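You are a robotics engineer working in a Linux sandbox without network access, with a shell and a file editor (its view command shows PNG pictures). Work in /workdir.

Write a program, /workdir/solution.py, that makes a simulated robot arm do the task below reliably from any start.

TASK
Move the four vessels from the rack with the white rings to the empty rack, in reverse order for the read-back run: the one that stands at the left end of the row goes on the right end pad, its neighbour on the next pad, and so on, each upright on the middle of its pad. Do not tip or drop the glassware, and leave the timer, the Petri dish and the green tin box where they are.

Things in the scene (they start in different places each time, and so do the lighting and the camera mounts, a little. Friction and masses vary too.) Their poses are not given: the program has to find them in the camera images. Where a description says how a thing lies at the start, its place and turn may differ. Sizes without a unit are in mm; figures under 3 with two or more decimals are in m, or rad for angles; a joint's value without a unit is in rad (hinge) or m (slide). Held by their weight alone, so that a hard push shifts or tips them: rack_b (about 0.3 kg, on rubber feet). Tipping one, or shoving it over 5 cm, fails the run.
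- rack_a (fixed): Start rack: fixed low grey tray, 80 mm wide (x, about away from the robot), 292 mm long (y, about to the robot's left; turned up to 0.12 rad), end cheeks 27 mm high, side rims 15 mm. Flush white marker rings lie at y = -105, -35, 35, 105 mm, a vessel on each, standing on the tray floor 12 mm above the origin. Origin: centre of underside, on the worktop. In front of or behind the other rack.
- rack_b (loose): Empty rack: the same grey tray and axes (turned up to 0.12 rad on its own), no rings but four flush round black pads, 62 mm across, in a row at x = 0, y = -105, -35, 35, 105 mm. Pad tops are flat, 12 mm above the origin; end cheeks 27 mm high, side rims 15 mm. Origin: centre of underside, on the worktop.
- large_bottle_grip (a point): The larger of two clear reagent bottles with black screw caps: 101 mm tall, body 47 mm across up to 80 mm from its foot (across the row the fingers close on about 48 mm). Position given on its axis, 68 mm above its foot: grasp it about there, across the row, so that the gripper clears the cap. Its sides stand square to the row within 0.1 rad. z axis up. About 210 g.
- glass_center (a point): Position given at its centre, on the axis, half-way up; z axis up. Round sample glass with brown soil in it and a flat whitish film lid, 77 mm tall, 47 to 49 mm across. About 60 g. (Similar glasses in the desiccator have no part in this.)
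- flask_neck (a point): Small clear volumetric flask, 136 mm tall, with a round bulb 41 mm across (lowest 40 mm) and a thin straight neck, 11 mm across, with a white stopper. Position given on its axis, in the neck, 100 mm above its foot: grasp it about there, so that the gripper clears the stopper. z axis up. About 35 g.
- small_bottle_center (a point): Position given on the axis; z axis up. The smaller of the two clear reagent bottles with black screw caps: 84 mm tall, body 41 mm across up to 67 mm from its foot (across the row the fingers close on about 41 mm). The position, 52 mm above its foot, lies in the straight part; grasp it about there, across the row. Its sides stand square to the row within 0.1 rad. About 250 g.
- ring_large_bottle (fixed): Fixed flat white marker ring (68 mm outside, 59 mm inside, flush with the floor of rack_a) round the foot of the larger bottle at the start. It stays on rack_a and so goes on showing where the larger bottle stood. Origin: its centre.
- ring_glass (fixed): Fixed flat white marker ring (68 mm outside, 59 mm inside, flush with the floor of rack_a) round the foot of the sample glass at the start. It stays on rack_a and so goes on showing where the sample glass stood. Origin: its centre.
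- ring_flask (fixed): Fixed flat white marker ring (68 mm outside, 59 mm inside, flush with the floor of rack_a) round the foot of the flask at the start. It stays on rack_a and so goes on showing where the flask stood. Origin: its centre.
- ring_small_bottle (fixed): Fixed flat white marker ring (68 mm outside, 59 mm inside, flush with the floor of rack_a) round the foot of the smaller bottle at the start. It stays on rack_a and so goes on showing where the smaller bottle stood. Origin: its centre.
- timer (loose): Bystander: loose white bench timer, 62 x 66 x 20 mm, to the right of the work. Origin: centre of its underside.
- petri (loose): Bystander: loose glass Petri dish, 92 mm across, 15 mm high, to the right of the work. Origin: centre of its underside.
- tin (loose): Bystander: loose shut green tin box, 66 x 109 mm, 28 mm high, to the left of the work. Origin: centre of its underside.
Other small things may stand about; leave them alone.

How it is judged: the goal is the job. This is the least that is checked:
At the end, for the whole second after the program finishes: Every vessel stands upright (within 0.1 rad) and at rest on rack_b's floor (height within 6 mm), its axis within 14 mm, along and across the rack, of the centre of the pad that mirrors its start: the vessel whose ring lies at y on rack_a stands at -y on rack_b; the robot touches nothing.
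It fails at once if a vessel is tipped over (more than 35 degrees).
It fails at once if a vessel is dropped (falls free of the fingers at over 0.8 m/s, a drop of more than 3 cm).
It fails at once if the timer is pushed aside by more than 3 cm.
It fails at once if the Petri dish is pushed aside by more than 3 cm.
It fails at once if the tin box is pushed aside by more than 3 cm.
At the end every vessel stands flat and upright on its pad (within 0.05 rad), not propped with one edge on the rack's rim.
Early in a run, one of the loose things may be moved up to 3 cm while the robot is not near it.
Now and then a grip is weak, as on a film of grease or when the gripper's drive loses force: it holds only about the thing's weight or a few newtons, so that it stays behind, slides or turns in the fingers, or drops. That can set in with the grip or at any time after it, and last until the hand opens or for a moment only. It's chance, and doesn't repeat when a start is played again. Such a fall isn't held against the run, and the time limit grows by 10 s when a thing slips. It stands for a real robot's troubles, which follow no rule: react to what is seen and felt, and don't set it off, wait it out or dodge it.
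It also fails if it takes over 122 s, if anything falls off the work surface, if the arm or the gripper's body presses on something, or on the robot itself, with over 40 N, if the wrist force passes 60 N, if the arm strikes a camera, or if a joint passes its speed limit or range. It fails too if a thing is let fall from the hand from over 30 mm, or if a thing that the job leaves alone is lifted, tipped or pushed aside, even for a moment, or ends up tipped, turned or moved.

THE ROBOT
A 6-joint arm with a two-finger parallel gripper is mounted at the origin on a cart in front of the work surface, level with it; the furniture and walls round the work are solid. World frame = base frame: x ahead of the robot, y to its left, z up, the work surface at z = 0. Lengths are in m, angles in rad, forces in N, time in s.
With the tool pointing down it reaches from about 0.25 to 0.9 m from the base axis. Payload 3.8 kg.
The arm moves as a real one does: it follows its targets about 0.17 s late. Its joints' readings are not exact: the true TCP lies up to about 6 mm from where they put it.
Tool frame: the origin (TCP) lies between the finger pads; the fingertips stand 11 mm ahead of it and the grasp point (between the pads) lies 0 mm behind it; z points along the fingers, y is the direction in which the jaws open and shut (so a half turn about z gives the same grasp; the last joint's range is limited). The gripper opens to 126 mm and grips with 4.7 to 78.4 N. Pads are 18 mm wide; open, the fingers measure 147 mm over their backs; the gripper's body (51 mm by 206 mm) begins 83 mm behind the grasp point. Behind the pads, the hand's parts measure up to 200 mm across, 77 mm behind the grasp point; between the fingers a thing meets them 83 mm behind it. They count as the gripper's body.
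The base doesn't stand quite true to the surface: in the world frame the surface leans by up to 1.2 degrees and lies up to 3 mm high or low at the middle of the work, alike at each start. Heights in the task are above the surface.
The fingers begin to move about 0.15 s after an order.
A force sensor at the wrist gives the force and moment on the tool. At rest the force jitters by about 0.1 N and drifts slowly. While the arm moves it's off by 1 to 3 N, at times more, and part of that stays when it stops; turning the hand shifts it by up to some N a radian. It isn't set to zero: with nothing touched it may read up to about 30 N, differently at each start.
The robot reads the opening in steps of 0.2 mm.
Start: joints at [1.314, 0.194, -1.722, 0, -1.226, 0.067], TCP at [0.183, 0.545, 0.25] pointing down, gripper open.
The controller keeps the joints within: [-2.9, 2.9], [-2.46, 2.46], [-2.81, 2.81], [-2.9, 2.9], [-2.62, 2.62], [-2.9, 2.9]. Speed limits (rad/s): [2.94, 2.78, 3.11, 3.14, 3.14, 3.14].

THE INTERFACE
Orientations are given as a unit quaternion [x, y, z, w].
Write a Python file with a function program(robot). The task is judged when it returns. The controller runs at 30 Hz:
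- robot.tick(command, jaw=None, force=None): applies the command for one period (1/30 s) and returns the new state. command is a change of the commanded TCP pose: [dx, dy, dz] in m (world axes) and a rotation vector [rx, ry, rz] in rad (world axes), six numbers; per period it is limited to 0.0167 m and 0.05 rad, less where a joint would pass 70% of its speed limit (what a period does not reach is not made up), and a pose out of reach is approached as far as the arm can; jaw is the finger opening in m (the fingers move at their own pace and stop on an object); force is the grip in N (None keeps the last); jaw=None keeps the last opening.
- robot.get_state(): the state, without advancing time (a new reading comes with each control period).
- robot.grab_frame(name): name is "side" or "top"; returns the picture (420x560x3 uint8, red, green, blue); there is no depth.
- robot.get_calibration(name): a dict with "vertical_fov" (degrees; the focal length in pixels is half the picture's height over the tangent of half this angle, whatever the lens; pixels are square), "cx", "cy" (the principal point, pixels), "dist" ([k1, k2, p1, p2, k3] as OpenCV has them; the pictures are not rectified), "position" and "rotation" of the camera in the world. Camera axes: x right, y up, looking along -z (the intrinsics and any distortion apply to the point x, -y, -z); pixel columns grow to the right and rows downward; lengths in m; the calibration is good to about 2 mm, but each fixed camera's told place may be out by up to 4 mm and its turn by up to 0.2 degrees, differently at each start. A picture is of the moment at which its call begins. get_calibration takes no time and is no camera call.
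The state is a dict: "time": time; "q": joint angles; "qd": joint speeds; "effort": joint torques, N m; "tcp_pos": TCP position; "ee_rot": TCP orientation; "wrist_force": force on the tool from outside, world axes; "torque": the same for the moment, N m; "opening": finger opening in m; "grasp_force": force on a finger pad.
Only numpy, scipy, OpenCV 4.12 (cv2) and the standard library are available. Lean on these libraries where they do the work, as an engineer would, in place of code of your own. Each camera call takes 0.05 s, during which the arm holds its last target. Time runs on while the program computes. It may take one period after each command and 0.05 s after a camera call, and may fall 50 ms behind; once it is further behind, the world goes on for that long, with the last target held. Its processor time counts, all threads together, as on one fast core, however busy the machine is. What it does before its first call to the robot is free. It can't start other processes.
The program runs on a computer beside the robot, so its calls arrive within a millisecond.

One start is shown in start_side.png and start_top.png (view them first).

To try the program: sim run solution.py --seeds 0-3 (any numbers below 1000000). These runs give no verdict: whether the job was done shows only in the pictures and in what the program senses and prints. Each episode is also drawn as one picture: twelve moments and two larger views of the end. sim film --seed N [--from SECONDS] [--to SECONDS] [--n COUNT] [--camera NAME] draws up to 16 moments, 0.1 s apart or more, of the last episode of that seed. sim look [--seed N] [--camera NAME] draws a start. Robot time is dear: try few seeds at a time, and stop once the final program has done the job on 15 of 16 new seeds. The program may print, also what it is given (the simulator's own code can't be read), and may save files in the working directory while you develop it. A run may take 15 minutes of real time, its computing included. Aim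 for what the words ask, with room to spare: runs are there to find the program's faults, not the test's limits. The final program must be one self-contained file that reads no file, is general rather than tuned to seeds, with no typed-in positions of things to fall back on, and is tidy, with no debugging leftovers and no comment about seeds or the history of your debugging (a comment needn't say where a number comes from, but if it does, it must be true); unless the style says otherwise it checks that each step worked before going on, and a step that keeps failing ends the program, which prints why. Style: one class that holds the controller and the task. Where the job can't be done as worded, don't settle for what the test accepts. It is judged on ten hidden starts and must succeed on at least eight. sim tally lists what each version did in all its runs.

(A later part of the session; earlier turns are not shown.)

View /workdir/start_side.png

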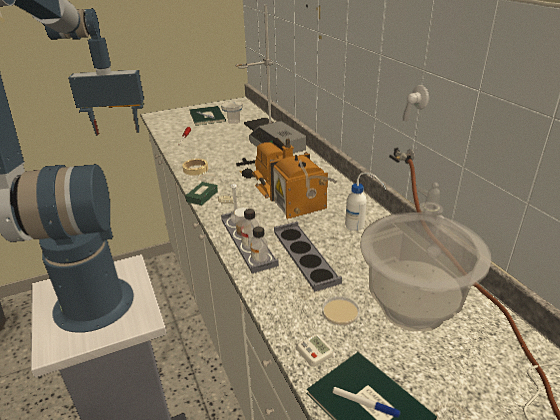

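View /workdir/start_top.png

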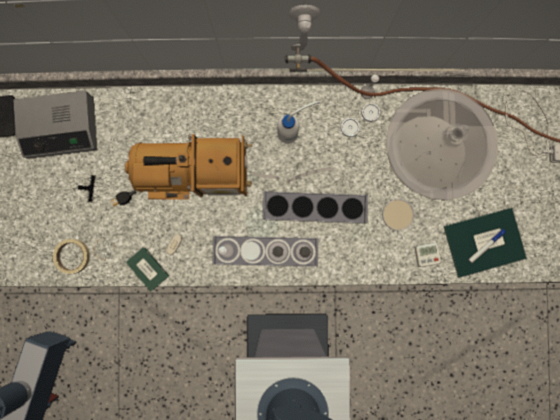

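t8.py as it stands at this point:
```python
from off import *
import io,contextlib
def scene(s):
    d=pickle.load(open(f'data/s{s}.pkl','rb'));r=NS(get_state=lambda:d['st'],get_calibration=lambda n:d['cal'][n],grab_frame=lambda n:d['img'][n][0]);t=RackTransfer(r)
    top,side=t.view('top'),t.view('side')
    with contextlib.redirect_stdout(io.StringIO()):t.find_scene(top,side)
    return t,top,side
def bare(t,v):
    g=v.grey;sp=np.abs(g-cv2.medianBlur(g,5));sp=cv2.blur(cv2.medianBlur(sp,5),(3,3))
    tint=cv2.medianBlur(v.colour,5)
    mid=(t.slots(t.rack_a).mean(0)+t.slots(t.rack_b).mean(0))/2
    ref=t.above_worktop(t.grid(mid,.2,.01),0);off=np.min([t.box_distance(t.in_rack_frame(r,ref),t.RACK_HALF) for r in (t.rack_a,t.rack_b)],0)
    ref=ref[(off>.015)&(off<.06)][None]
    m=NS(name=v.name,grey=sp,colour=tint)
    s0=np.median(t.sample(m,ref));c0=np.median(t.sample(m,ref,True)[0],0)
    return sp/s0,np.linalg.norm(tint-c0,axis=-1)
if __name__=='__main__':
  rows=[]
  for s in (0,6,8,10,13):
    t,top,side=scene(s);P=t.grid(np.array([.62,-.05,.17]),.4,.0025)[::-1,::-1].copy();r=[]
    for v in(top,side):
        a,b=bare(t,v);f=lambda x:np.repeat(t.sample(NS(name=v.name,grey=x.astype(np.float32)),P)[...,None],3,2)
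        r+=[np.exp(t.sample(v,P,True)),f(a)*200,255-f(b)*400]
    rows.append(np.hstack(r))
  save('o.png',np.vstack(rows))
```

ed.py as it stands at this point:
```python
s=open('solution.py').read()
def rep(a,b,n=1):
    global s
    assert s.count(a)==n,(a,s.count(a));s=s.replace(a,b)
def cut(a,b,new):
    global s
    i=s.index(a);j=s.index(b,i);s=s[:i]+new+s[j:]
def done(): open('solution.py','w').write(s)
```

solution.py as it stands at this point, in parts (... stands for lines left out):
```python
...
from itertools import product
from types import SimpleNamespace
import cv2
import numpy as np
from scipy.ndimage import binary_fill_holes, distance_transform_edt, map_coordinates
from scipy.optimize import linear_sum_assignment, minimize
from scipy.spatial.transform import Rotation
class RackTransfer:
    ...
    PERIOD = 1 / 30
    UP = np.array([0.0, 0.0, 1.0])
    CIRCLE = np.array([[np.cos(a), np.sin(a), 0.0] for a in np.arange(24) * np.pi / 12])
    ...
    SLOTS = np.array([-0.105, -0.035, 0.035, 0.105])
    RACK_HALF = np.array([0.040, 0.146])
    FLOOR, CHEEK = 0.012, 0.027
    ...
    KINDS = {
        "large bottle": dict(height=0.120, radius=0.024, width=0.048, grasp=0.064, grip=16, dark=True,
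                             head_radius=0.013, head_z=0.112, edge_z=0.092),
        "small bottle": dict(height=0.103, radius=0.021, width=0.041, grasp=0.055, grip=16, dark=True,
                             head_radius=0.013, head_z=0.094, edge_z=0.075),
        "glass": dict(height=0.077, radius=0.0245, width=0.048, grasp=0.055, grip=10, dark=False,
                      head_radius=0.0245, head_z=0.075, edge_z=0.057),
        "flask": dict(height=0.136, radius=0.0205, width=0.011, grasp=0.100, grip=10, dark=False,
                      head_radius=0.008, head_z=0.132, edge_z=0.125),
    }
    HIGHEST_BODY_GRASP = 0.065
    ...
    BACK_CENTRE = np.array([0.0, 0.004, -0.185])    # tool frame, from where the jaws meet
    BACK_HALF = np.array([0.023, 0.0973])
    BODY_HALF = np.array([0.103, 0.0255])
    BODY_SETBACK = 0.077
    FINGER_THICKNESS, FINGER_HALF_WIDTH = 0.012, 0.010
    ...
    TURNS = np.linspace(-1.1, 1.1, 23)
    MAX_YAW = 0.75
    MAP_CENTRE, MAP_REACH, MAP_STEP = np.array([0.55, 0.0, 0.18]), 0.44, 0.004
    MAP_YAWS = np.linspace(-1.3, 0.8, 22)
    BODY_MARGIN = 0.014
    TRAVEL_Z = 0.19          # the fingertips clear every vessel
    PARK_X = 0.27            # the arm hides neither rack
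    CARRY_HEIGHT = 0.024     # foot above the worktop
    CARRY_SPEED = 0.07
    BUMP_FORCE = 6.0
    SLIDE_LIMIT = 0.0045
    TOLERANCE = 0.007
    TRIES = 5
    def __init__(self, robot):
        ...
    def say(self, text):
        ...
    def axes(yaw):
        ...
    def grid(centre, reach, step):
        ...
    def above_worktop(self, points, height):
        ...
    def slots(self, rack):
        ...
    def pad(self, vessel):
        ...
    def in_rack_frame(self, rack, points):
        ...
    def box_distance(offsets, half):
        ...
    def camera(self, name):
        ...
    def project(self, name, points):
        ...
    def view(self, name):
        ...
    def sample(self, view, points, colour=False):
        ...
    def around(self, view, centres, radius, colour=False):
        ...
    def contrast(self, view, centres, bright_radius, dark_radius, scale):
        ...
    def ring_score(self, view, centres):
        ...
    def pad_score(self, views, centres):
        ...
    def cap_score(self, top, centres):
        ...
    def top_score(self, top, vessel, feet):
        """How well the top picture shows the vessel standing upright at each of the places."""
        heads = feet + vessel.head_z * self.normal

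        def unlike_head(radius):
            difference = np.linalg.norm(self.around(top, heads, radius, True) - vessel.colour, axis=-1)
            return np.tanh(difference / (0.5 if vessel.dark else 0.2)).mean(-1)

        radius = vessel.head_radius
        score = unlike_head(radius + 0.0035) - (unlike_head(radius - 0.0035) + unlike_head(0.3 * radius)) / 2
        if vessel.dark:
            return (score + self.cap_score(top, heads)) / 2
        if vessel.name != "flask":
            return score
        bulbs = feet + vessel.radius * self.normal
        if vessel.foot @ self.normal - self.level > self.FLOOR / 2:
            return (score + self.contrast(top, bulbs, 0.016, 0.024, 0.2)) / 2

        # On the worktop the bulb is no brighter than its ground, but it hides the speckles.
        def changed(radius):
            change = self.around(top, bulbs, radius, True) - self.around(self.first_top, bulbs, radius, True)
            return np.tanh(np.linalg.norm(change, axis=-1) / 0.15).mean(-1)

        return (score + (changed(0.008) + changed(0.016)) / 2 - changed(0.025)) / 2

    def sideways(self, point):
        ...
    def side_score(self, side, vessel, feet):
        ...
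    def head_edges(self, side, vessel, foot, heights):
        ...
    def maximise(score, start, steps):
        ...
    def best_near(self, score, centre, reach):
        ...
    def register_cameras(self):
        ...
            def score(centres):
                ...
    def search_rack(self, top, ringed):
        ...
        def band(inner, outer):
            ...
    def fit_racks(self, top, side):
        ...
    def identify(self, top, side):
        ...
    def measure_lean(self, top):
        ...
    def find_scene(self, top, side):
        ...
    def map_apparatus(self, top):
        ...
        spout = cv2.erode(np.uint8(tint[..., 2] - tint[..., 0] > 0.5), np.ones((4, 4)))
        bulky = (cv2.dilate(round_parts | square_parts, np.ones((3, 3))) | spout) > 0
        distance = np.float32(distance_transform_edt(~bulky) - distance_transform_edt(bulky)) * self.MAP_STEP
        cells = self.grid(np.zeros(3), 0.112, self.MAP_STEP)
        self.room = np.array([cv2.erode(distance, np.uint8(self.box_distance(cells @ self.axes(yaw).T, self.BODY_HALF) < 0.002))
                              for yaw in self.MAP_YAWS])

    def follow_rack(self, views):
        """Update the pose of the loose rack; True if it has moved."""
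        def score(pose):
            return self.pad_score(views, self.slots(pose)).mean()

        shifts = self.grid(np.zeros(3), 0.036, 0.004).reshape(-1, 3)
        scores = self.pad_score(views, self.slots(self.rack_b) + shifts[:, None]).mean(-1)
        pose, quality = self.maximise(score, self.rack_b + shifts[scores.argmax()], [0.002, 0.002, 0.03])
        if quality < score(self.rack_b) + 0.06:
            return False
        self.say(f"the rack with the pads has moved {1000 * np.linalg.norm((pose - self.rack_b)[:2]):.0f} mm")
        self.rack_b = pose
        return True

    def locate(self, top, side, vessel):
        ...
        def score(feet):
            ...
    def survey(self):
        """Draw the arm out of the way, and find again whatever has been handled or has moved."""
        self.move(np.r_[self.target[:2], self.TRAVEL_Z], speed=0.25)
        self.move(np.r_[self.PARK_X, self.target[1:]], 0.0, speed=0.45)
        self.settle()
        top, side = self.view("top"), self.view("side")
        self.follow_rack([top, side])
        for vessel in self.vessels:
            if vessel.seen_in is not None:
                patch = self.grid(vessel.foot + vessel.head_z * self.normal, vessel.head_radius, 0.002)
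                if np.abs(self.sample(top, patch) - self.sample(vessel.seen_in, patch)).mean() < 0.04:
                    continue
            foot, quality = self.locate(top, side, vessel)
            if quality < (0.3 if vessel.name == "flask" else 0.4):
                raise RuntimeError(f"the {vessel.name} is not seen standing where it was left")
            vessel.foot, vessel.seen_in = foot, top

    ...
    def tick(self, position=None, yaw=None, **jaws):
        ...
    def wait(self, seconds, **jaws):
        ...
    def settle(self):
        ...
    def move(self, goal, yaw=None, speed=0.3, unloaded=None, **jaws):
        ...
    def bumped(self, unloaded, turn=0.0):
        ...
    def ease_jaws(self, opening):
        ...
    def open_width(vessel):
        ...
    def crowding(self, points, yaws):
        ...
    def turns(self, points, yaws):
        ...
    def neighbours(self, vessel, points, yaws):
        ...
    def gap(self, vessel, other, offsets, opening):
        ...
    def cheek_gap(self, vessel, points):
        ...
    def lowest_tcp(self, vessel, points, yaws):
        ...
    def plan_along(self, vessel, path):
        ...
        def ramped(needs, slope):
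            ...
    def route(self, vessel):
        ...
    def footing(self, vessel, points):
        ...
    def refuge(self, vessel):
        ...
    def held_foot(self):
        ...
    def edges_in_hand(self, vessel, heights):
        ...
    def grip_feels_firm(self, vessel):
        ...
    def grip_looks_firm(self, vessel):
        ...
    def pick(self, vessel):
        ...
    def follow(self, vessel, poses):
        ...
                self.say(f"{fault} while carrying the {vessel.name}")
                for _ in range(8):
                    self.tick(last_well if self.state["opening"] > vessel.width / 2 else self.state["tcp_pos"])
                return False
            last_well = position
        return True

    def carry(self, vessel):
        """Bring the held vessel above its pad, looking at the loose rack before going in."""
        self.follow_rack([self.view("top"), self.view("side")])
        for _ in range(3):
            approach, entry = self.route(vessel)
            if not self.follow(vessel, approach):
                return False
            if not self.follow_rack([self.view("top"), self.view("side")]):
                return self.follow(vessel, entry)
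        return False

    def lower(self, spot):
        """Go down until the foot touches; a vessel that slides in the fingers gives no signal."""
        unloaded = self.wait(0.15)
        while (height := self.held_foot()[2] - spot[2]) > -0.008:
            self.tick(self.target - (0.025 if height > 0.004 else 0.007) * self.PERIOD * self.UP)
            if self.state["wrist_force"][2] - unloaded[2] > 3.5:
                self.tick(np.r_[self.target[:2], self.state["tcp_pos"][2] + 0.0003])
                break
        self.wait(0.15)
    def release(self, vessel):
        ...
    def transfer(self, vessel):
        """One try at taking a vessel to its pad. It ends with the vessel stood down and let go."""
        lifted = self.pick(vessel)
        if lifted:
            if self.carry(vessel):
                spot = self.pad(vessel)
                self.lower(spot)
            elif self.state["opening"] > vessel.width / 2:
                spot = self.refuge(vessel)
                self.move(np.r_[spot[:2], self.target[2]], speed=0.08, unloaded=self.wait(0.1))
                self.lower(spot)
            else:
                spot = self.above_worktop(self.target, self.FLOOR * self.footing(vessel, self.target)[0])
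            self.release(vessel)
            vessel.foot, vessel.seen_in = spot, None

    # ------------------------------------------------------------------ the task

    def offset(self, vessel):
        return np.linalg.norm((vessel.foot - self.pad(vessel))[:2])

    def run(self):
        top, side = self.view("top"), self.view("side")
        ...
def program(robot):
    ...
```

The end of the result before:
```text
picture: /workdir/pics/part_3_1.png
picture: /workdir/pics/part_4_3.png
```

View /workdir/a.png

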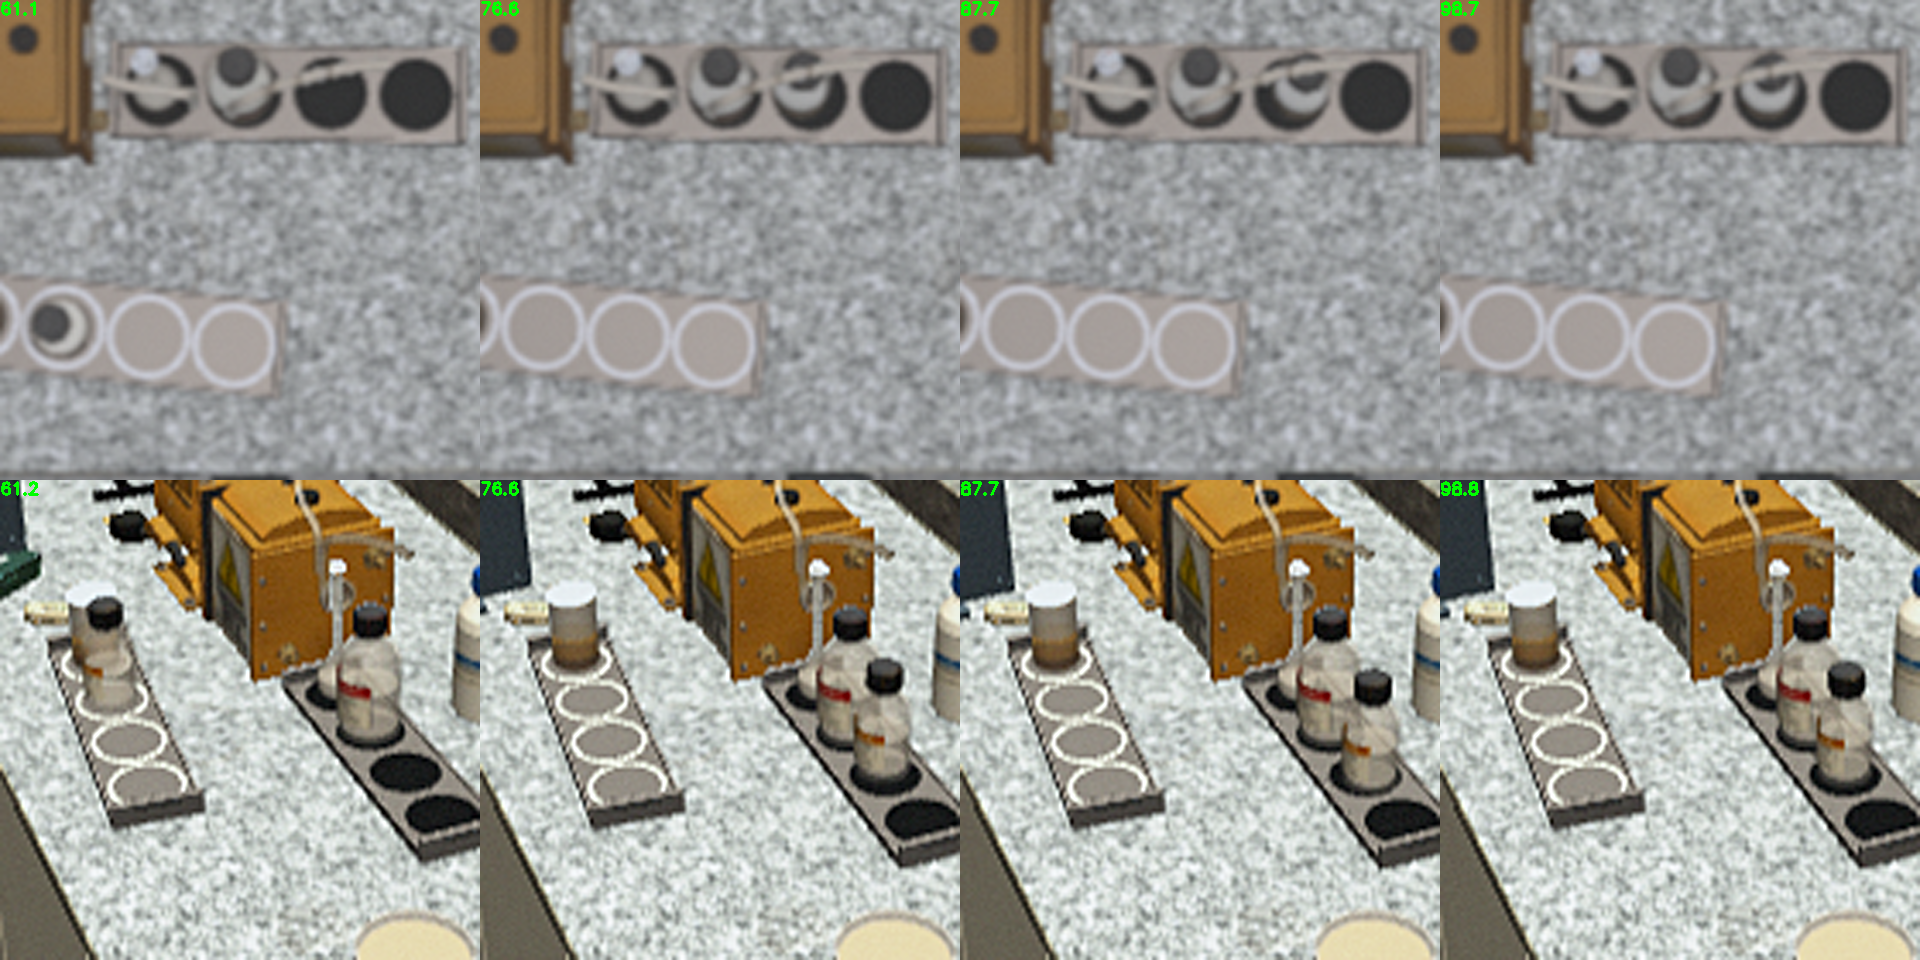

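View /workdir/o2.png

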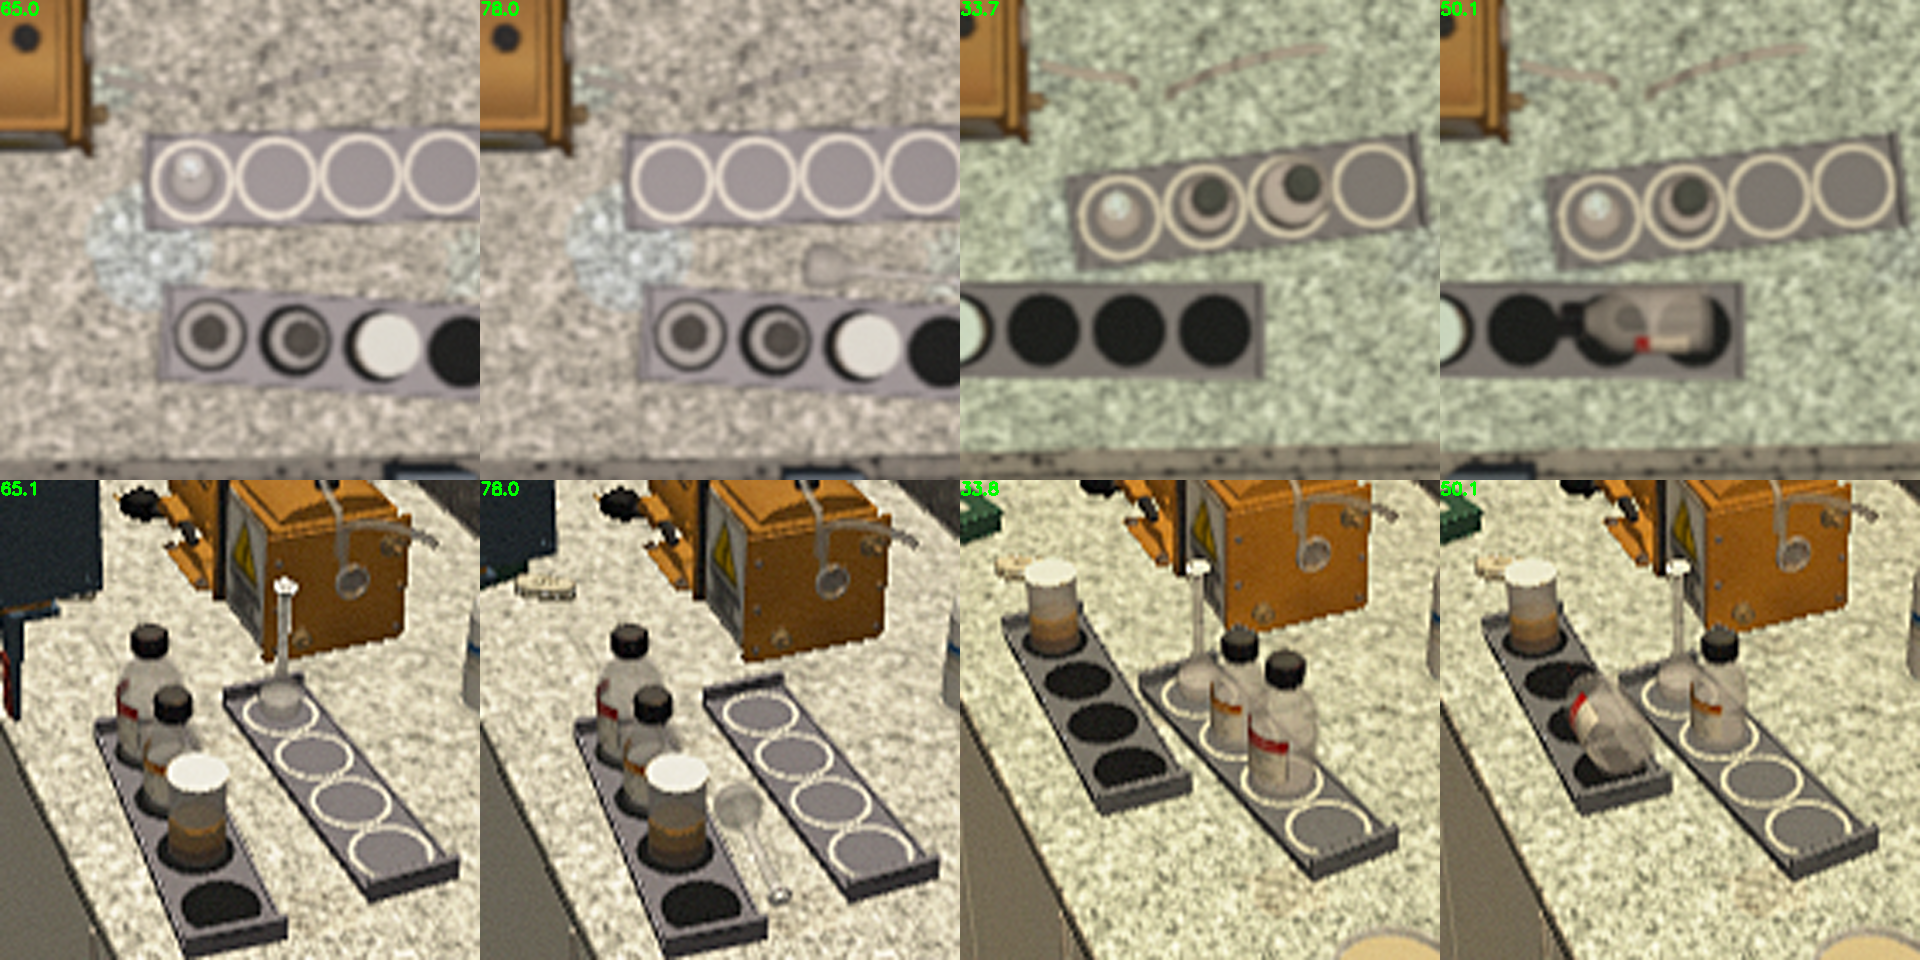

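```bash
cd /workdir; cat > t11.py <<'E'
from t8 import *
res={}
for f in sorted(glob.glob('data/r_*')+glob.glob('data/g_*')):
    d,t,view=opened(f);k0=4 if 'g_' in f else 0
    with contextlib.redirect_stdout(io.StringIO()):t.find_scene(view(k0),view(k0+1))
    t.rack_b=d['b']
    k=[k for k,(n,st,_) in enumerate(d['frames']) if n=='top' and st['tcp_pos'][0]<.29 and k>1][-1];top=view(k)
    for v in t.vessels:
        if v.dark:
            v.foot=t.pad(v);p,q=t.best_near(lambda p:t.top_score(top,v,p),v.foot,.014);o=''
            for z in (.02,.04,.06):
                b,qb=t.best_near(lambda p:t.contrast(top,p+z*t.normal,v.radius-.004,v.radius+.003,.4),v.foot,.014);o+=' z%.2f %s %.2f'%(z,((b-p)[:2]*1000).round(),qb)
            print(f[5:-4],v.name[:5],(v.foot-t.cameras['top'].position)[:2],((p-v.foot)[:2]*1000).round(),'%.2f'%q,o)
E
python3 t11.py
```

```text
g_4434234 small [-0.05  0.04] [ 3. -2.] 0.86  z0.02 [-1.  2.] 0.81 z0.04 [-1.  1.] 0.82 z0.06 [0. 1.] 0.83
g_4434234 large [-0.04 -0.1 ] [-16.   1.] 0.83  z0.02 [ 0. -1.] 0.38 z0.04 [0. 1.] 0.43 z0.06 [0. 1.] 0.48
g_4443754 large [0.02 0.07] [-9. -3.] 0.81  z0.02 [2. 1.] 0.73 z0.04 [1. 0.] 0.77 z0.06 [ 0. -1.] 0.79
g_4443754 small [ 0.02 -0.14] [ 1. -2.] 0.53  z0.02 [3. 3.] 0.57 z0.04 [2. 5.] 0.59 z0.06 [1. 7.] 0.61
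g_4572424 small [0.18 0.02] [-12.  -3.] 0.53  z0.02 [4. 2.] 0.51 z0.04 [1. 2.] 0.52 z0.06 [-2.  2.] 0.54
g_4572424 large [ 0.19 -0.12] [-0.  1.] 0.54  z0.02 [1. 1.] 0.47 z0.04 [-2.  3.] 0.47 z0.06 [-5.  4.] 0.46
r_4435657 large [ 0.13 -0.04] [-0. -1.] 0.78  z0.02 [-2.  1.] 0.45 z0.04 [-4.  2.] 0.45 z0.06 [-6.  3.] 0.45
r_4435657 small [ 0.13 -0.25] [0. 2.] 0.53  z0.02 [-0.  1.] 0.61 z0.04 [-3.  5.] 0.62 z0.06 [-5.  9.] 0.62
r_4463470 small [0.17 0.05] [-6. -3.] 0.44  z0.02 [4. 1.] 0.61 z0.04 [ 0. -1.] 0.62 z0.06 [-2. -2.] 0.64
r_4463470 large [ 0.16 -0.02] [-0.  1.] 0.62  z0.02 [-2. -1.] 0.50 z0.04 [-5.  0.] 0.51 z0.06 [-7.  0.] 0.50
r_4469808 large [0.22 0.  ] [0. 2.] 0.65  z0.02 [-2. -2.] 0.38 z0.04 [-5. -2.] 0.37 z0.06 [-8. -2.] 0.36
r_4469808 small [ 0.22 -0.07] [-12. -13.] 0.31  z0.02 [14. 13.] 0.67 z0.04 [10. 14.] 0.68 z0.06 [ 6. 16.] 0.69
r_4509562 large [0.02 0.18] [-2. -2.] 0.76  z0.02 [ 1. -3.] 0.44 z0.04 [-1. -3.] 0.45 z0.06 [-2. -2.] 0.47
r_4509562 small [ 0.   -0.03] [-2.  1.] 0.85  z0.02 [ 2. -2.] 0.90 z0.04 [ 1. -1.] 0.93 z0.06 [1. 0.] 0.95
r_4521380 large [0.24 0.05] [0. 1.] 0.67  z0.02 [ 2. -1.] 0.44 z0.04 [-2. -2.] 0.44 z0.06 [-5. -2.] 0.43
r_4521380 small [ 0.23 -0.09] [2. 1.] 0.55  z0.02 [-2.  0.] 0.45 z0.04 [-6.  2.] 0.45 z0.06 [-10.   3.] 0.46
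r_4572424 small [0.18 0.02] [-1. -4.] 0.45  z0.02 [0. 4.] 0.49 z0.04 [-3.  4.] 0.50 z0.06 [-6.  3.] 0.51
r_4572424 large [ 0.19 -0.12] [0. 0.] 0.58  z0.02 [-1.  1.] 0.45 z0.04 [-4.  3.] 0.45 z0.06 [-7.  5.] 0.45
r_4665952 small [ 0.16 -0.16] [2. 3.] 0.47  z0.02 [-3.  2.] 0.58 z0.04 [-6.  5.] 0.60 z0.06 [-8.  7.] 0.61
r_4665952 large [ 0.15 -0.23] [0. 3.] 0.47  z0.02 [-3.  2.] 0.47 z0.04 [-5.  5.] 0.47 z0.06 [-7.  9.] 0.48
r_4688048 large [-0.02  0.1 ] [-7. 10.] 0.20  z0.02 [18.  6.] 0.01 z0.04 [18.  6.] 0.03 z0.06 [17.  4.] 0.02
r_4688048 small [-0.02  0.03] [-15.  10.] 0.30  z0.02 [ 20. -12.] 0.51 z0.04 [ 19. -12.] 0.51 z0.06 [ 19. -12.] 0.50
r_4691037 large [-0.01  0.01] [-2.  1.] 0.85  z0.02 [1. 1.] 0.80 z0.04 [1. 1.] 0.82 z0.06 [1. 1.] 0.83
r_4691037 small [-0.02 -0.06] [-2.  1.] 0.76  z0.02 [ 1. -3.] 0.77 z0.04 [ 1. -2.] 0.79 z0.06 [1. 0.] 0.80
r_4692012 large [0.03 0.14] [ 2. -3.] 0.71  z0.02 [-1.  1.] 0.42 z0.04 [-1.  0.] 0.44 z0.06 [-1. -1.] 0.46
r_4692012 small [ 0.   -0.07] [3. 1.] 0.71  z0.02 [-1. -3.] 0.73 z0.04 [-1. -2.] 0.77 z0.06 [-1. -1.] 0.81
```

```bash
cd /workdir; python3 - <<'E'
from ed import *
rep('''            return (score + self.cap_score(top, heads)) / 2
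''','''            score = (score + self.cap_score(top, heads)) / 2
            if (np.abs(self.in_rack_frame(self.rack_b, vessel.foot)) < self.RACK_HALF).all():    # pale on a black pad
                score += 0.7 * self.contrast(top, feet + 0.015 * self.normal, vessel.radius - 0.004, vessel.radius + 0.003, 0.4)
            return score
''')
rep('''    def follow_rack(self, views):
        """Update the pose of the loose rack; True if it has moved."""
''','''    def follow_rack(self, views, least_shift):
        """Update the pose of the loose rack; True if a pad has moved by more than least_shift."""
''')
cut('        if quality < score(self.rack_b) + 0.06:','        self.rack_b = pose','''        shift = np.linalg.norm(self.slots(pose) - self.slots(self.rack_b), axis=1).max()
        if quality < score(self.rack_b) + 0.06 or shift < least_shift:
            return False
        self.say(f"the rack with the pads has moved {1000 * shift:.0f} mm")
''')
rep("self.follow_rack([top, side])","self.follow_rack([top, side], 0.002)")
cut('    def carry(self','    def lower','''    def carry(self, vessel):
        """Bring the held vessel above its pad, looking at the loose rack before going in."""
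        def rack_moved():    # the arm hides part of the rack, so small shifts cannot be told
            return self.follow_rack([self.view("top"), self.view("side")], 0.009)

        rack_moved()
        for _ in range(3):
            approach, entry = self.route(vessel)
            if not self.follow(vessel, approach):
                return False
            if not rack_moved():
                return self.follow(vessel, entry)
        return False

''')
cut('        lifted = self.pick(vessel)','    # ------------------------------------------------------------------ the task','''        if not self.pick(vessel):
            return
        if self.carry(vessel):
            spot = self.pad(vessel)
            self.lower(spot)
        elif self.state["opening"] > vessel.width / 2:
            spot = self.refuge(vessel)
            self.move(np.r_[spot[:2], self.target[2]], speed=0.08, unloaded=self.wait(0.1))
            self.lower(spot)
        else:    # it has left the fingers
            spot = self.above_worktop(self.target, self.FLOOR * self.footing(vessel, self.target)[0])
        self.release(vessel)
        vessel.foot, vessel.seen_in = spot, None

''')
rep("(0.3 if vessel.name","(0.25 if vessel.name")
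done()
E
python3 t10.py | grep -A3 "^data" | grep -v rings; sed -n 330,700p solution.py; awk 'length>120' solution.py
```

```text
data/r_4435657.pkl
   empty pads  | large [-28.  -2.] 0.21 | glass [6. 2.] 0.23 | flask [-29.  36.] 0.35 | small [-32.  33.] 0.40
   full pads  | large [-0. -0.] 1.38 | glass [2. 1.] 1.15 | flask [0. 1.] 1.06 | small [0. 2.] 1.24
--
data/r_4463470.pkl
   empty pads  | small [-42.  10.] 0.21 | large [-42.   6.] 0.24 | flask [34. 31.] 0.15 | glass [-1.  5.] 0.21
   full pads  | small [-2. -1.] 1.14 | large [-0.  1.] 1.25 | flask [2. 1.] 1.09 | glass [1. 1.] 1.08
--
data/r_4469808.pkl
   empty pads  | flask [38. 19.] 0.27 | large [-4. -5.] 0.34 | small [-20.  21.] 0.29 | glass [0. 0.] 0.22
   full pads  | flask [0. 1.] 0.97 | large [0. 2.] 1.19 | small [0. 2.] 0.94 | glass [ 0. -0.] 0.19
--
data/r_4509562.pkl
   empty pads  | large [-40. -39.] 0.21 | glass [ 3. -1.] 0.28 | flask [ 0. -0.] 0.37 | small [-16.  14.] 0.28
   full pads  | large [-1. -2.] 1.35 | glass [-0.  1.] 0.87 | flask [-1.  0.] 1.03 | small [ 0. -0.] 1.74
--
data/r_4521380.pkl
   empty pads  | large [-18. -21.] 0.12 | glass [-14.   2.] 0.22 | small [-2. -1.] 0.46 | flask [42. -4.] 0.20
   full pads  | large [1. 0.] 1.23 | glass [4. 1.] 1.02 | small [2. 1.] 1.14 | flask [2. 2.] 1.09
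--
data/r_4572424.pkl
   empty pads  | small [16. -9.] 0.38 | glass [-16.   5.] 0.19 | large [-1. 21.] 0.14 | flask [40. -5.] 0.14
   full pads  | small [-2. -0.] 1.06 | glass [2. 2.] 0.96 | large [0. 0.] 1.19 | flask [-0. -1.] 1.04
--
data/r_4665952.pkl
   empty pads  | flask [-1. -0.] 0.23 | glass [-12.   7.] 0.22 | small [-40.  20.] 0.36 | large [10. 25.] 0.19
   full pads  | flask [-4. -0.] 0.86 | glass [2. 2.] 1.09 | small [2. 3.] 1.14 | large [0. 3.] 1.07
--
data/r_4688048.pkl
   empty pads  | glass [ -2. -26.] 0.16 | large [-33.  34.] 0.21 | small [-25.   5.] 0.24 | flask [  2. -41.] 0.35
   full pads  | glass [-0. -0.] 1.07 | large [-25. -22.] 0.08 | small [-14.   8.] 0.22 | flask [-1.  1.] 0.40
--
data/r_4691037.pkl
   empty pads  | large [-12. -16.] 0.18 | small [-1.  2.] 0.40 | glass [ 4. 14.] 0.22 | flask [40. 16.] 0.20
   full pads  | large [-0.  1.] 1.70 | small [-1. -1.] 1.52 | glass [0. 0.] 1.01 | flask [40. 16.] 0.22
--
data/r_4692012.pkl
   empty pads  | large [-14. -22.] 0.26 | glass [-2.  2.] 0.28 | flask [-42.  -0.] 0.38 | small [-23.  14.] 0.27
   full pads  | large [ 2. -2.] 1.27 | glass [ 3. -1.] 0.90 | flask [ 1. -0.] 1.00 | small [ 2. -0.] 1.44
        self.fit_racks(top, side)
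        self.identify(top, side)
        self.measure_lean(top)
        self.fit_racks(top, side)
        for vessel, foot in zip(self.vessels, self.slots(self.rack_a)):
            vessel.foot, vessel.seen_in = foot, top
            head = self.grid(foot + vessel.head_z * self.normal, vessel.head_radius / 2, 0.002)
            vessel.colour = np.percentile(self.sample(top, head, True), 30 if vessel.dark else 70, (0, 1))
        named = {vessel.name: vessel for vessel in self.vessels}
        named["flask"].colour = named["glass"].colour    # the lid is as white as the stopper, and larger
        self.say("from right to left: " + ", ".join(named))

    def map_apparatus(self, top):
        """Chart the room that the hand's body has beside bulky things, for each place and yaw.

        Whatever is large, and has not the worktop's colour or speckles, is taken to reach the body;
        so is the wash bottle's spout, which rises from the middle of a blue cap a little lower down.
        """
        points = self.grid(self.MAP_CENTRE, self.MAP_REACH, self.MAP_STEP)
        speckles = cv2.blur(cv2.medianBlur(np.abs(top.grey - cv2.medianBlur(top.grey, 5)), 5), (3, 3))
        smoothed = SimpleNamespace(name="top", grey=speckles, colour=cv2.medianBlur(top.colour, 5))
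        speckles, colour = self.sample(smoothed, points), self.sample(smoothed, points, True)
        eye = self.cameras["top"].position
        ground = eye + (points - eye) * eye[2] / (eye[2] - self.MAP_CENTRE[2])
        from_racks = np.min([self.box_distance(self.in_rack_frame(rack, ground), self.RACK_HALF)
                             for rack in (self.rack_a, self.rack_b)], 0)
        bare = (from_racks > 0.015) & (from_racks < 0.06)
        plain = speckles < 0.45 * np.median(speckles[bare])
        tinted = np.linalg.norm(colour - np.median(colour[bare], 0), axis=-1) > 0.4
        covered = cv2.morphologyEx(np.uint8(plain | tinted), cv2.MORPH_CLOSE, np.ones((3, 3)))
        covered = np.uint8(binary_fill_holes(covered & (from_racks > 0.005)))
        covered[points[..., 0] < min(self.rack_a[0], self.rack_b[0])] = 0
        round_parts, square_parts = (cv2.morphologyEx(covered, cv2.MORPH_OPEN, cv2.getStructuringElement(shape, (25, 25)))
                                     for shape in (cv2.MORPH_ELLIPSE, cv2.MORPH_RECT))
        tint = self.sample(smoothed, points - 0.04 * self.UP, True) - np.median(colour[bare], 0)
        spout = cv2.erode(np.uint8(tint[..., 2] - tint[..., 0] > 0.5), np.ones((4, 4)))
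        bulky = (cv2.dilate(round_parts | square_parts, np.ones((3, 3))) | spout) > 0
        distance = np.float32(distance_transform_edt(~bulky) - distance_transform_edt(bulky)) * self.MAP_STEP
        cells = self.grid(np.zeros(3), 0.112, self.MAP_STEP)
        self.room = np.array([cv2.erode(distance, np.uint8(self.box_distance(cells @ self.axes(yaw).T, self.BODY_HALF) < 0.002))
                              for yaw in self.MAP_YAWS])

    def follow_rack(self, views, least_shift):
        """Update the pose of the loose rack; True if a pad has moved by more than least_shift."""
        def score(pose):
            return self.pad_score(views, self.slots(pose)).mean()

        shifts = self.grid(np.zeros(3), 0.036, 0.004).reshape(-1, 3)
        scores = self.pad_score(views, self.slots(self.rack_b) + shifts[:, None]).mean(-1)
        pose, quality = self.maximise(score, self.rack_b + shifts[scores.argmax()], [0.002, 0.002, 0.03])
        shift = np.linalg.norm(self.slots(pose) - self.slots(self.rack_b), axis=1).max()
        if quality < score(self.rack_b) + 0.06 or shift < least_shift:
            return False
        self.say(f"the rack with the pads has moved {1000 * shift:.0f} mm")
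        self.rack_b = pose
        return True

    def locate(self, top, side, vessel):
        """The vessel's place, the nearer to where it was left the likelier, and how sure that is."""
        def score(feet):
            taken = np.any([np.linalg.norm(offsets, axis=-1) < vessel.radius + other.radius - 0.004
                            for other, offsets in self.neighbours(vessel, feet, 0.0)], 0)
            return (self.top_score(top, vessel, feet) + 0.3 * self.side_score(side, vessel, feet) - taken
                    - 5 * np.linalg.norm(feet - vessel.foot, axis=-1))

        return self.best_near(score, vessel.foot, 0.04)

    def survey(self):
        """Draw the arm out of the way, and find again whatever has been handled or has moved."""
        self.move(np.r_[self.target[:2], self.TRAVEL_Z], speed=0.25)
        self.move(np.r_[self.PARK_X, self.target[1:]], 0.0, speed=0.45)
        self.settle()
        top, side = self.view("top"), self.view("side")
        self.follow_rack([top, side], 0.002)
        for vessel in self.vessels:
            if vessel.seen_in is not None:
                patch = self.grid(vessel.foot + vessel.head_z * self.normal, vessel.head_radius, 0.002)
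                if np.abs(self.sample(top, patch) - self.sample(vessel.seen_in, patch)).mean() < 0.04:
                    continue
            foot, quality = self.locate(top, side, vessel)
            if quality < (0.25 if vessel.name == "flask" else 0.4):
                raise RuntimeError(f"the {vessel.name} is not seen standing where it was left")
            vessel.foot, vessel.seen_in = foot, top

    # ------------------------------------------------------------------ motion

    def tick(self, position=None, yaw=None, **jaws):
        """One control period towards a position, the tool pointing down, the jaws along yaw."""
        shift = np.zeros(3) if position is None else position - self.target
        shift *= min(1.0, 0.016 / max(np.linalg.norm(shift), 1e-9))
        if yaw is not None:
            self.yaw += np.clip(yaw - self.yaw, -0.045, 0.045)
        rot = Rotation.from_euler("xz", [np.pi, self.yaw + np.pi / 2])
        turn = (rot * self.target_rot.inv()).as_rotvec()
        self.target, self.target_rot = self.target + shift, rot
        self.state = self.robot.tick(np.r_[shift, turn], **jaws)

    def wait(self, seconds, **jaws):
        """Hold still; returns the mean wrist force."""
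        forces = []
        for _ in range(round(seconds / self.PERIOD)):
            self.tick(**jaws)
            forces.append(self.state["wrist_force"])
        return np.mean(forces, 0)

    def settle(self):
        """Let the arm come to rest, and reckon later moves from where it really is."""
        self.wait(0.5)
        self.target = np.array(self.state["tcp_pos"], float)

    def move(self, goal, yaw=None, speed=0.3, unloaded=None, **jaws):
        """A smooth straight move. Given the unloaded wrist force, it stops at a bump and returns False."""
        start, start_yaw = self.target, self.yaw
        turn = 0.0 if yaw is None else yaw - start_yaw
        seconds = max(1.5 * np.linalg.norm(goal - start) / speed, 1.5 * abs(turn), 0.4)
        for u in np.linspace(0, 1, int(seconds / self.PERIOD) + 1)[1:]:
            u = u * u * (3 - 2 * u)
            self.tick(start + u * (goal - start), start_yaw + u * turn, **jaws)
            if unloaded is not None and self.bumped(unloaded):
                self.tick(self.state["tcp_pos"] - 0.003 * (goal - start) / np.linalg.norm(goal - start))
                return False
        return True

    def bumped(self, unloaded, turn=0.0):
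        """Whether the wrist feels a contact; turning the hand shifts its reading."""
        return np.linalg.norm(self.state["wrist_force"] - unloaded) > self.BUMP_FORCE + 4 * abs(turn)

    def ease_jaws(self, opening):
        """Move the fingers slowly, so that they do not knock what stands between them."""
        start = self.state["opening"]
        for jaw in np.linspace(start, opening, int(abs(opening - start) / 0.002) + 2):
            self.tick(jaw=jaw)

    # ------------------------------------------------------------------ planning

    @staticmethod
    def open_width(vessel):
        return max(vessel.width + 0.026, 0.045)

    def crowding(self, points, yaws):
        """By how much the hand's body lacks its margin from the apparatus."""
        cells = (points - self.MAP_CENTRE + self.MAP_REACH) / self.MAP_STEP
        layers = np.interp(yaws, self.MAP_YAWS, np.arange(len(self.MAP_YAWS)))
        index = np.broadcast_arrays(layers, cells[..., 0], cells[..., 1])
        return np.maximum(self.BODY_MARGIN - map_coordinates(self.room, index, order=1, mode="nearest"), 0)

    def turns(self, points, yaws):
        """For each point, the least turn from the given yaw that makes room for the hand's body."""
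        options = np.minimum(yaws[:, None] + self.TURNS, self.MAX_YAW)
        best = (self.crowding(points[:, None], options) + 0.008 * np.abs(self.TURNS)).argmin(1)
        return options[np.arange(len(yaws)), best] - yaws

    def neighbours(self, vessel, points, yaws):
        """Each other vessel, with its offsets from the points along and across the jaw axis."""
        cos, sin = np.cos(yaws), np.sin(yaws)
        for other in self.vessels:
            if other is not vessel:
                dx, dy = other.foot[0] - points[..., 0], other.foot[1] - points[..., 1]
                yield other, np.stack([cos * dx + sin * dy, cos * dy - sin * dx], -1)

    def gap(self, vessel, other, offsets, opening):
        """Room between another vessel and the held one with the fingers beside it."""
        fingers = self.box_distance(offsets, [opening / 2 + self.FINGER_THICKNESS, self.FINGER_HALF_WIDTH])
        return np.minimum(fingers, np.linalg.norm(offsets, axis=-1) - vessel.radius) - other.radius

    def cheek_gap(self, vessel, points):
        ends = [np.abs(self.in_rack_frame(rack, points)) - [0, self.RACK_HALF[1] - 0.003]
                for rack in (self.rack_a, self.rack_b)]
        return self.box_distance(np.array(ends), [self.RACK_HALF[0], 0.003]).min(0) - vessel.radius

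    def lowest_tcp(self, vessel, points, yaws):
        """The least TCP height at the points that keeps the hand's body above the other vessels."""
        return np.max([np.where(self.box_distance(offsets, self.BODY_HALF) < other.head_radius + 0.008,
                                other.foot[2] + other.height + 0.005 - self.BODY_SETBACK, -np.inf)
                       for other, offsets in self.neighbours(vessel, points, yaws)], 0)

    def plan_along(self, vessel, path):
        """Heights and yaws for a path over the worktop: its cost, and rows of (x, y, z, yaw) of the foot."""
        arc = np.r_[0, np.cumsum(np.linalg.norm(np.diff(path, axis=0), axis=1))]
        apart = np.maximum(np.abs(arc[:, None] - arc) - 0.008, 0)

        def ramped(needs, slope):
            return np.maximum((needs - slope * apart).max(1), 0)

        square = np.linspace(self.rack_a[2], self.rack_b[2], len(path))
        turns = self.turns(path, square)
        yaws = square + ramped(turns, 10) - ramped(-turns, 10)
        height = np.where(self.cheek_gap(vessel, path) < 0.007, self.CHEEK + 0.009, self.CARRY_HEIGHT)
        height = np.maximum(height, self.lowest_tcp(vessel, path, yaws) - self.hold.grasp - path[:, 2])
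        squeeze = 2 * self.crowding(path, yaws).max()
        for other, offsets in self.neighbours(vessel, path, yaws):
            gap = self.gap(vessel, other, offsets, vessel.width)
            squeeze += max(0.018 - gap.min(), 0)
            height = np.maximum(height, (gap < 0.008) * (self.FLOOR + other.height + 0.01))
        over_rim = ~np.any(self.footing(vessel, path), 0)
        cost = 10 * (height.max() + squeeze) + 0.1 * np.abs(turns).max() + np.diff(arc) @ (1 + over_rim[1:])
        return cost, np.c_[path + ramped(height, 1)[:, None] * self.UP, yaws]

    def route(self, vessel):
        """The foot's way to above its pad, in two parts: out of its row and along the lane; into the rack."""
        start, goal = self.held_foot(), self.pad(vessel)
        toward_b = np.sign(self.rack_b[0] - self.rack_a[0])
        out_of, into = (toward_b * self.axes(rack[2])[0] for rack in (self.rack_a, self.rack_b))
        lanes = np.array([0.0, 0.018, 0.035, 0.047, 0.059, 0.071, 0.083, 0.095])
        over_b = abs(self.in_rack_frame(self.rack_b, start)[0]) < self.RACK_HALF[0]
        options = []
        for out, back in product(-lanes if over_b else lanes, lanes):
            corners = [start, start + out * out_of, goal - back * into, goal]
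            legs = [np.linspace(a, b, int(np.linalg.norm(b - a) / 0.004) + 2) for a, b in zip(corners, corners[1:])]
            cost, poses = self.plan_along(vessel, self.above_worktop(np.concatenate(legs), 0.0))
            if not over_b:    # by preference, the last look at the rack is taken from outside it
                cost += 5 * max(0.047 - back, 0)
            options.append((cost, np.split(poses, [-len(legs[-1])])))
        return min(options, key=lambda option: option[0])[1]

    def footing(self, vessel, points):
        """Two masks: where the vessel would stand flat in a tray, and where on the worktop."""
        local = np.array([self.in_rack_frame(rack, points) for rack in (self.rack_a, self.rack_b)])
        in_tray = (np.abs(local) < self.RACK_HALF - vessel.radius - 0.007).all(-1).any(0)
        off_racks = (self.box_distance(local, self.RACK_HALF) > vessel.radius + 0.004).all(0)
        between = local[0, ..., 0] * local[1, ..., 0] < 0
        return in_tray, off_racks & between

    def refuge(self, vessel):
        """The nearest flat spot, by preference across the row: that way the pads keep it upright."""
        here, goal = self.held_foot(), self.pad(vessel)
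        spots = np.vstack([self.grid(here, 0.08, 0.004).reshape(-1, 3), vessel.foot, goal])
        in_tray, on_worktop = self.footing(vessel, spots)
        spots = self.above_worktop(spots, self.FLOOR * in_tray)
        ways = here + np.linspace(0.2, 1, 5)[:, None, None] * (spots - here)
        faults = 10.0 * ~(in_tray | on_worktop) + (self.cheek_gap(vessel, ways) < 0).any(0)
        faults += 300 * self.crowding(spots, self.yaw)
        faults += self.lowest_tcp(vessel, spots, self.yaw) > spots[:, 2] + max(vessel.grasp, self.HIGHEST_BODY_GRASP)
        for other, offsets in self.neighbours(vessel, ways, self.yaw):
            faults += 3 * (self.gap(vessel, other, offsets, vessel.width) < 0.004).any(0)
            faults += self.gap(vessel, other, offsets[-1], self.open_width(vessel)) < 0.004
        distance = np.abs((spots - here) @ self.axes(self.yaw).T) @ [1, 3]
        distance[-1] -= 0.012    # the pad is worth a few millimetres more
        return spots[(faults + distance).argmin()]

    # ------------------------------------------------------------------ handling

    def held_foot(self):
        return self.target - self.hold.grasp * self.UP

    def edges_in_hand(self, vessel, heights):
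        foot = self.state["tcp_pos"] - self.hold.grasp * self.UP
        return self.head_edges(self.view("side"), vessel, foot, heights)

    def grip_feels_firm(self, vessel):
        return (self.state["grasp_force"] > 0.75 * vessel.grip
                and abs(self.state["opening"] - self.hold.opening) < 0.002)

    def grip_looks_firm(self, vessel):
        """Whether the vessel's head is still where it was in the hand when the fingers closed."""
        slides = 0.001 * np.arange(-30, 9)
        edges = self.edges_in_hand(vessel, self.hold.edge_z + slides)
        in_place = edges[np.abs(slides) < self.SLIDE_LIMIT].max()
        before, self.hold.edge_strength = self.hold.edge_strength, in_place
        if before < 0.2:    # a finger has come to hide it
            return True
        return in_place > 0.4 * before and edges.max() < max(1.1 * in_place, 0.3)

    def pick(self, vessel):
        """Grip the vessel and lift it clear of the rims; False if it is left standing."""
        yaw = self.rack_a[2] + self.turns(vessel.foot[None], self.rack_a[2:])[0]
        self.move(np.r_[vessel.foot[:2], self.TRAVEL_Z], yaw, speed=0.4, jaw=self.open_width(vessel), force=vessel.grip)
        needed = self.lowest_tcp(vessel, vessel.foot, yaw) - vessel.foot[2]
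        self.hold = SimpleNamespace(grasp=max(vessel.grasp, min(needed, self.HIGHEST_BODY_GRASP)))
        for _ in range(3):
            if not self.move(vessel.foot + self.hold.grasp * self.UP, speed=0.14, unloaded=self.wait(0.15)):
                self.say(f"the hand met something on its way down to the {vessel.name}")
                return False
            self.wait(0.15)
            self.ease_jaws(vessel.width - 0.005)
            self.wait(0.4, jaw=0.0)
            self.hold.opening = self.state["opening"]
            if abs(self.hold.opening - vessel.width) > 0.008:
                self.say(f"the fingers missed the {vessel.name}")
                self.release(vessel)
                return False
            heights = vessel.edge_z + 0.001 * np.arange(-10, 11)
            edges = self.edges_in_hand(vessel, heights)
            self.hold.edge_z, self.hold.edge_strength = heights[edges.argmax()], edges.max()
            if self.grip_feels_firm(vessel):
                self.move(self.above_worktop(vessel.foot, self.CARRY_HEIGHT + self.hold.grasp), speed=0.04)
                self.wait(0.3)
                if self.grip_feels_firm(vessel) and self.grip_looks_firm(vessel):
                    return True
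                self.lower(vessel.foot)
            self.say(f"weak grip on the {vessel.name}: gripping again")
            self.release(vessel)
        return False

    def follow(self, vessel, poses):
        """Take the foot through the poses, watching the grip.

        If the grip fails or the vessel bumps, the hand returns to where all was last well,
        which rights a vessel that has been dragged, and the result is False.
        """
        poses = np.vstack([np.r_[self.target, self.yaw], poses + [0, 0, self.hold.grasp, 0]])
        arc = np.r_[0, np.cumsum(np.linalg.norm(np.diff(poses, axis=0) * [1, 1, 1, 0.08], axis=1) + 1e-6)]
        start_yaw, unloaded = self.yaw, self.wait(0.1)
        last_well, done, clock = self.target, 0.0, self.state["time"]
        while done < arc[-1] + 0.2 * self.CARRY_SPEED:    # the arm follows its targets late
            for _ in range(3):
                done += self.CARRY_SPEED * min(self.state["time"] - clock, 0.1)
                clock = self.state["time"]
                *position, yaw = (np.interp(done, arc, column) for column in poses.T)
                self.tick(np.array(position), yaw)
                bumped = self.bumped(unloaded, self.yaw - start_yaw)
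                fault = "bump" if bumped else None if self.grip_feels_firm(vessel) else "weak grip"
                if fault:
                    break
            position = np.array(self.state["tcp_pos"], float)
            if not fault and not self.grip_looks_firm(vessel):
                # A second alarm at one place comes from something that blocks the view there.
                if all(np.linalg.norm(position - earlier) > 0.025 for earlier in vessel.alarms):
                    fault = "slip"
                    vessel.alarms.append(position)
            if fault:
                self.say(f"{fault} while carrying the {vessel.name}")
                for _ in range(8):
                    self.tick(last_well if self.state["opening"] > vessel.width / 2 else self.state["tcp_pos"])
                return False
            last_well = position
        return True

    def carry(self, vessel):
        """Bring the held vessel above its pad, looking at the loose rack before going in."""
        def rack_moved():    # the arm hides part of the rack, so small shifts cannot be told
            return self.follow_rack([self.view("top"), self.view("side")], 0.009)

        rack_moved()
        for _ in range(3):
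            approach, entry = self.route(vessel)
            if not self.follow(vessel, approach):
                return False
            if not rack_moved():
                return self.follow(vessel, entry)
        return False

    def lower(self, spot):
        """Go down until the foot touches; a vessel that slides in the fingers gives no signal."""
        unloaded = self.wait(0.15)
        while (height := self.held_foot()[2] - spot[2]) > -0.008:
            self.tick(self.target - (0.025 if height > 0.004 else 0.007) * self.PERIOD * self.UP)
            if self.state["wrist_force"][2] - unloaded[2] > 3.5:
                self.tick(np.r_[self.target[:2], self.state["tcp_pos"][2] + 0.0003])
                break
        self.wait(0.15)

    def release(self, vessel):
        self.ease_jaws(self.open_width(vessel))
        self.wait(0.3)

    def transfer(self, vessel):
        """One try at taking a vessel to its pad. It ends with the vessel stood down and let go."""
        if not self.pick(vessel):
            return
        if self.carry(vessel):
            spot = self.pad(vessel)
            self.lower(spot)
        elif self.state["opening"] > vessel.width / 2:
            spot = self.refuge(vessel)
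            self.move(np.r_[spot[:2], self.target[2]], speed=0.08, unloaded=self.wait(0.1))
            self.lower(spot)
        else:    # it has left the fingers
            spot = self.above_worktop(self.target, self.FLOOR * self.footing(vessel, self.target)[0])
        self.release(vessel)
        vessel.foot, vessel.seen_in = spot, None
                score += 0.7 * self.contrast(top, feet + 0.015 * self.normal, vessel.radius - 0.004, vessel.radius + 0.003, 0.4)
        round_parts, square_parts = (cv2.morphologyEx(covered, cv2.MORPH_OPEN, cv2.getStructuringElement(shape, (25, 25)))
        self.room = np.array([cv2.erode(distance, np.uint8(self.box_distance(cells @ self.axes(yaw).T, self.BODY_HALF) < 0.002))
```

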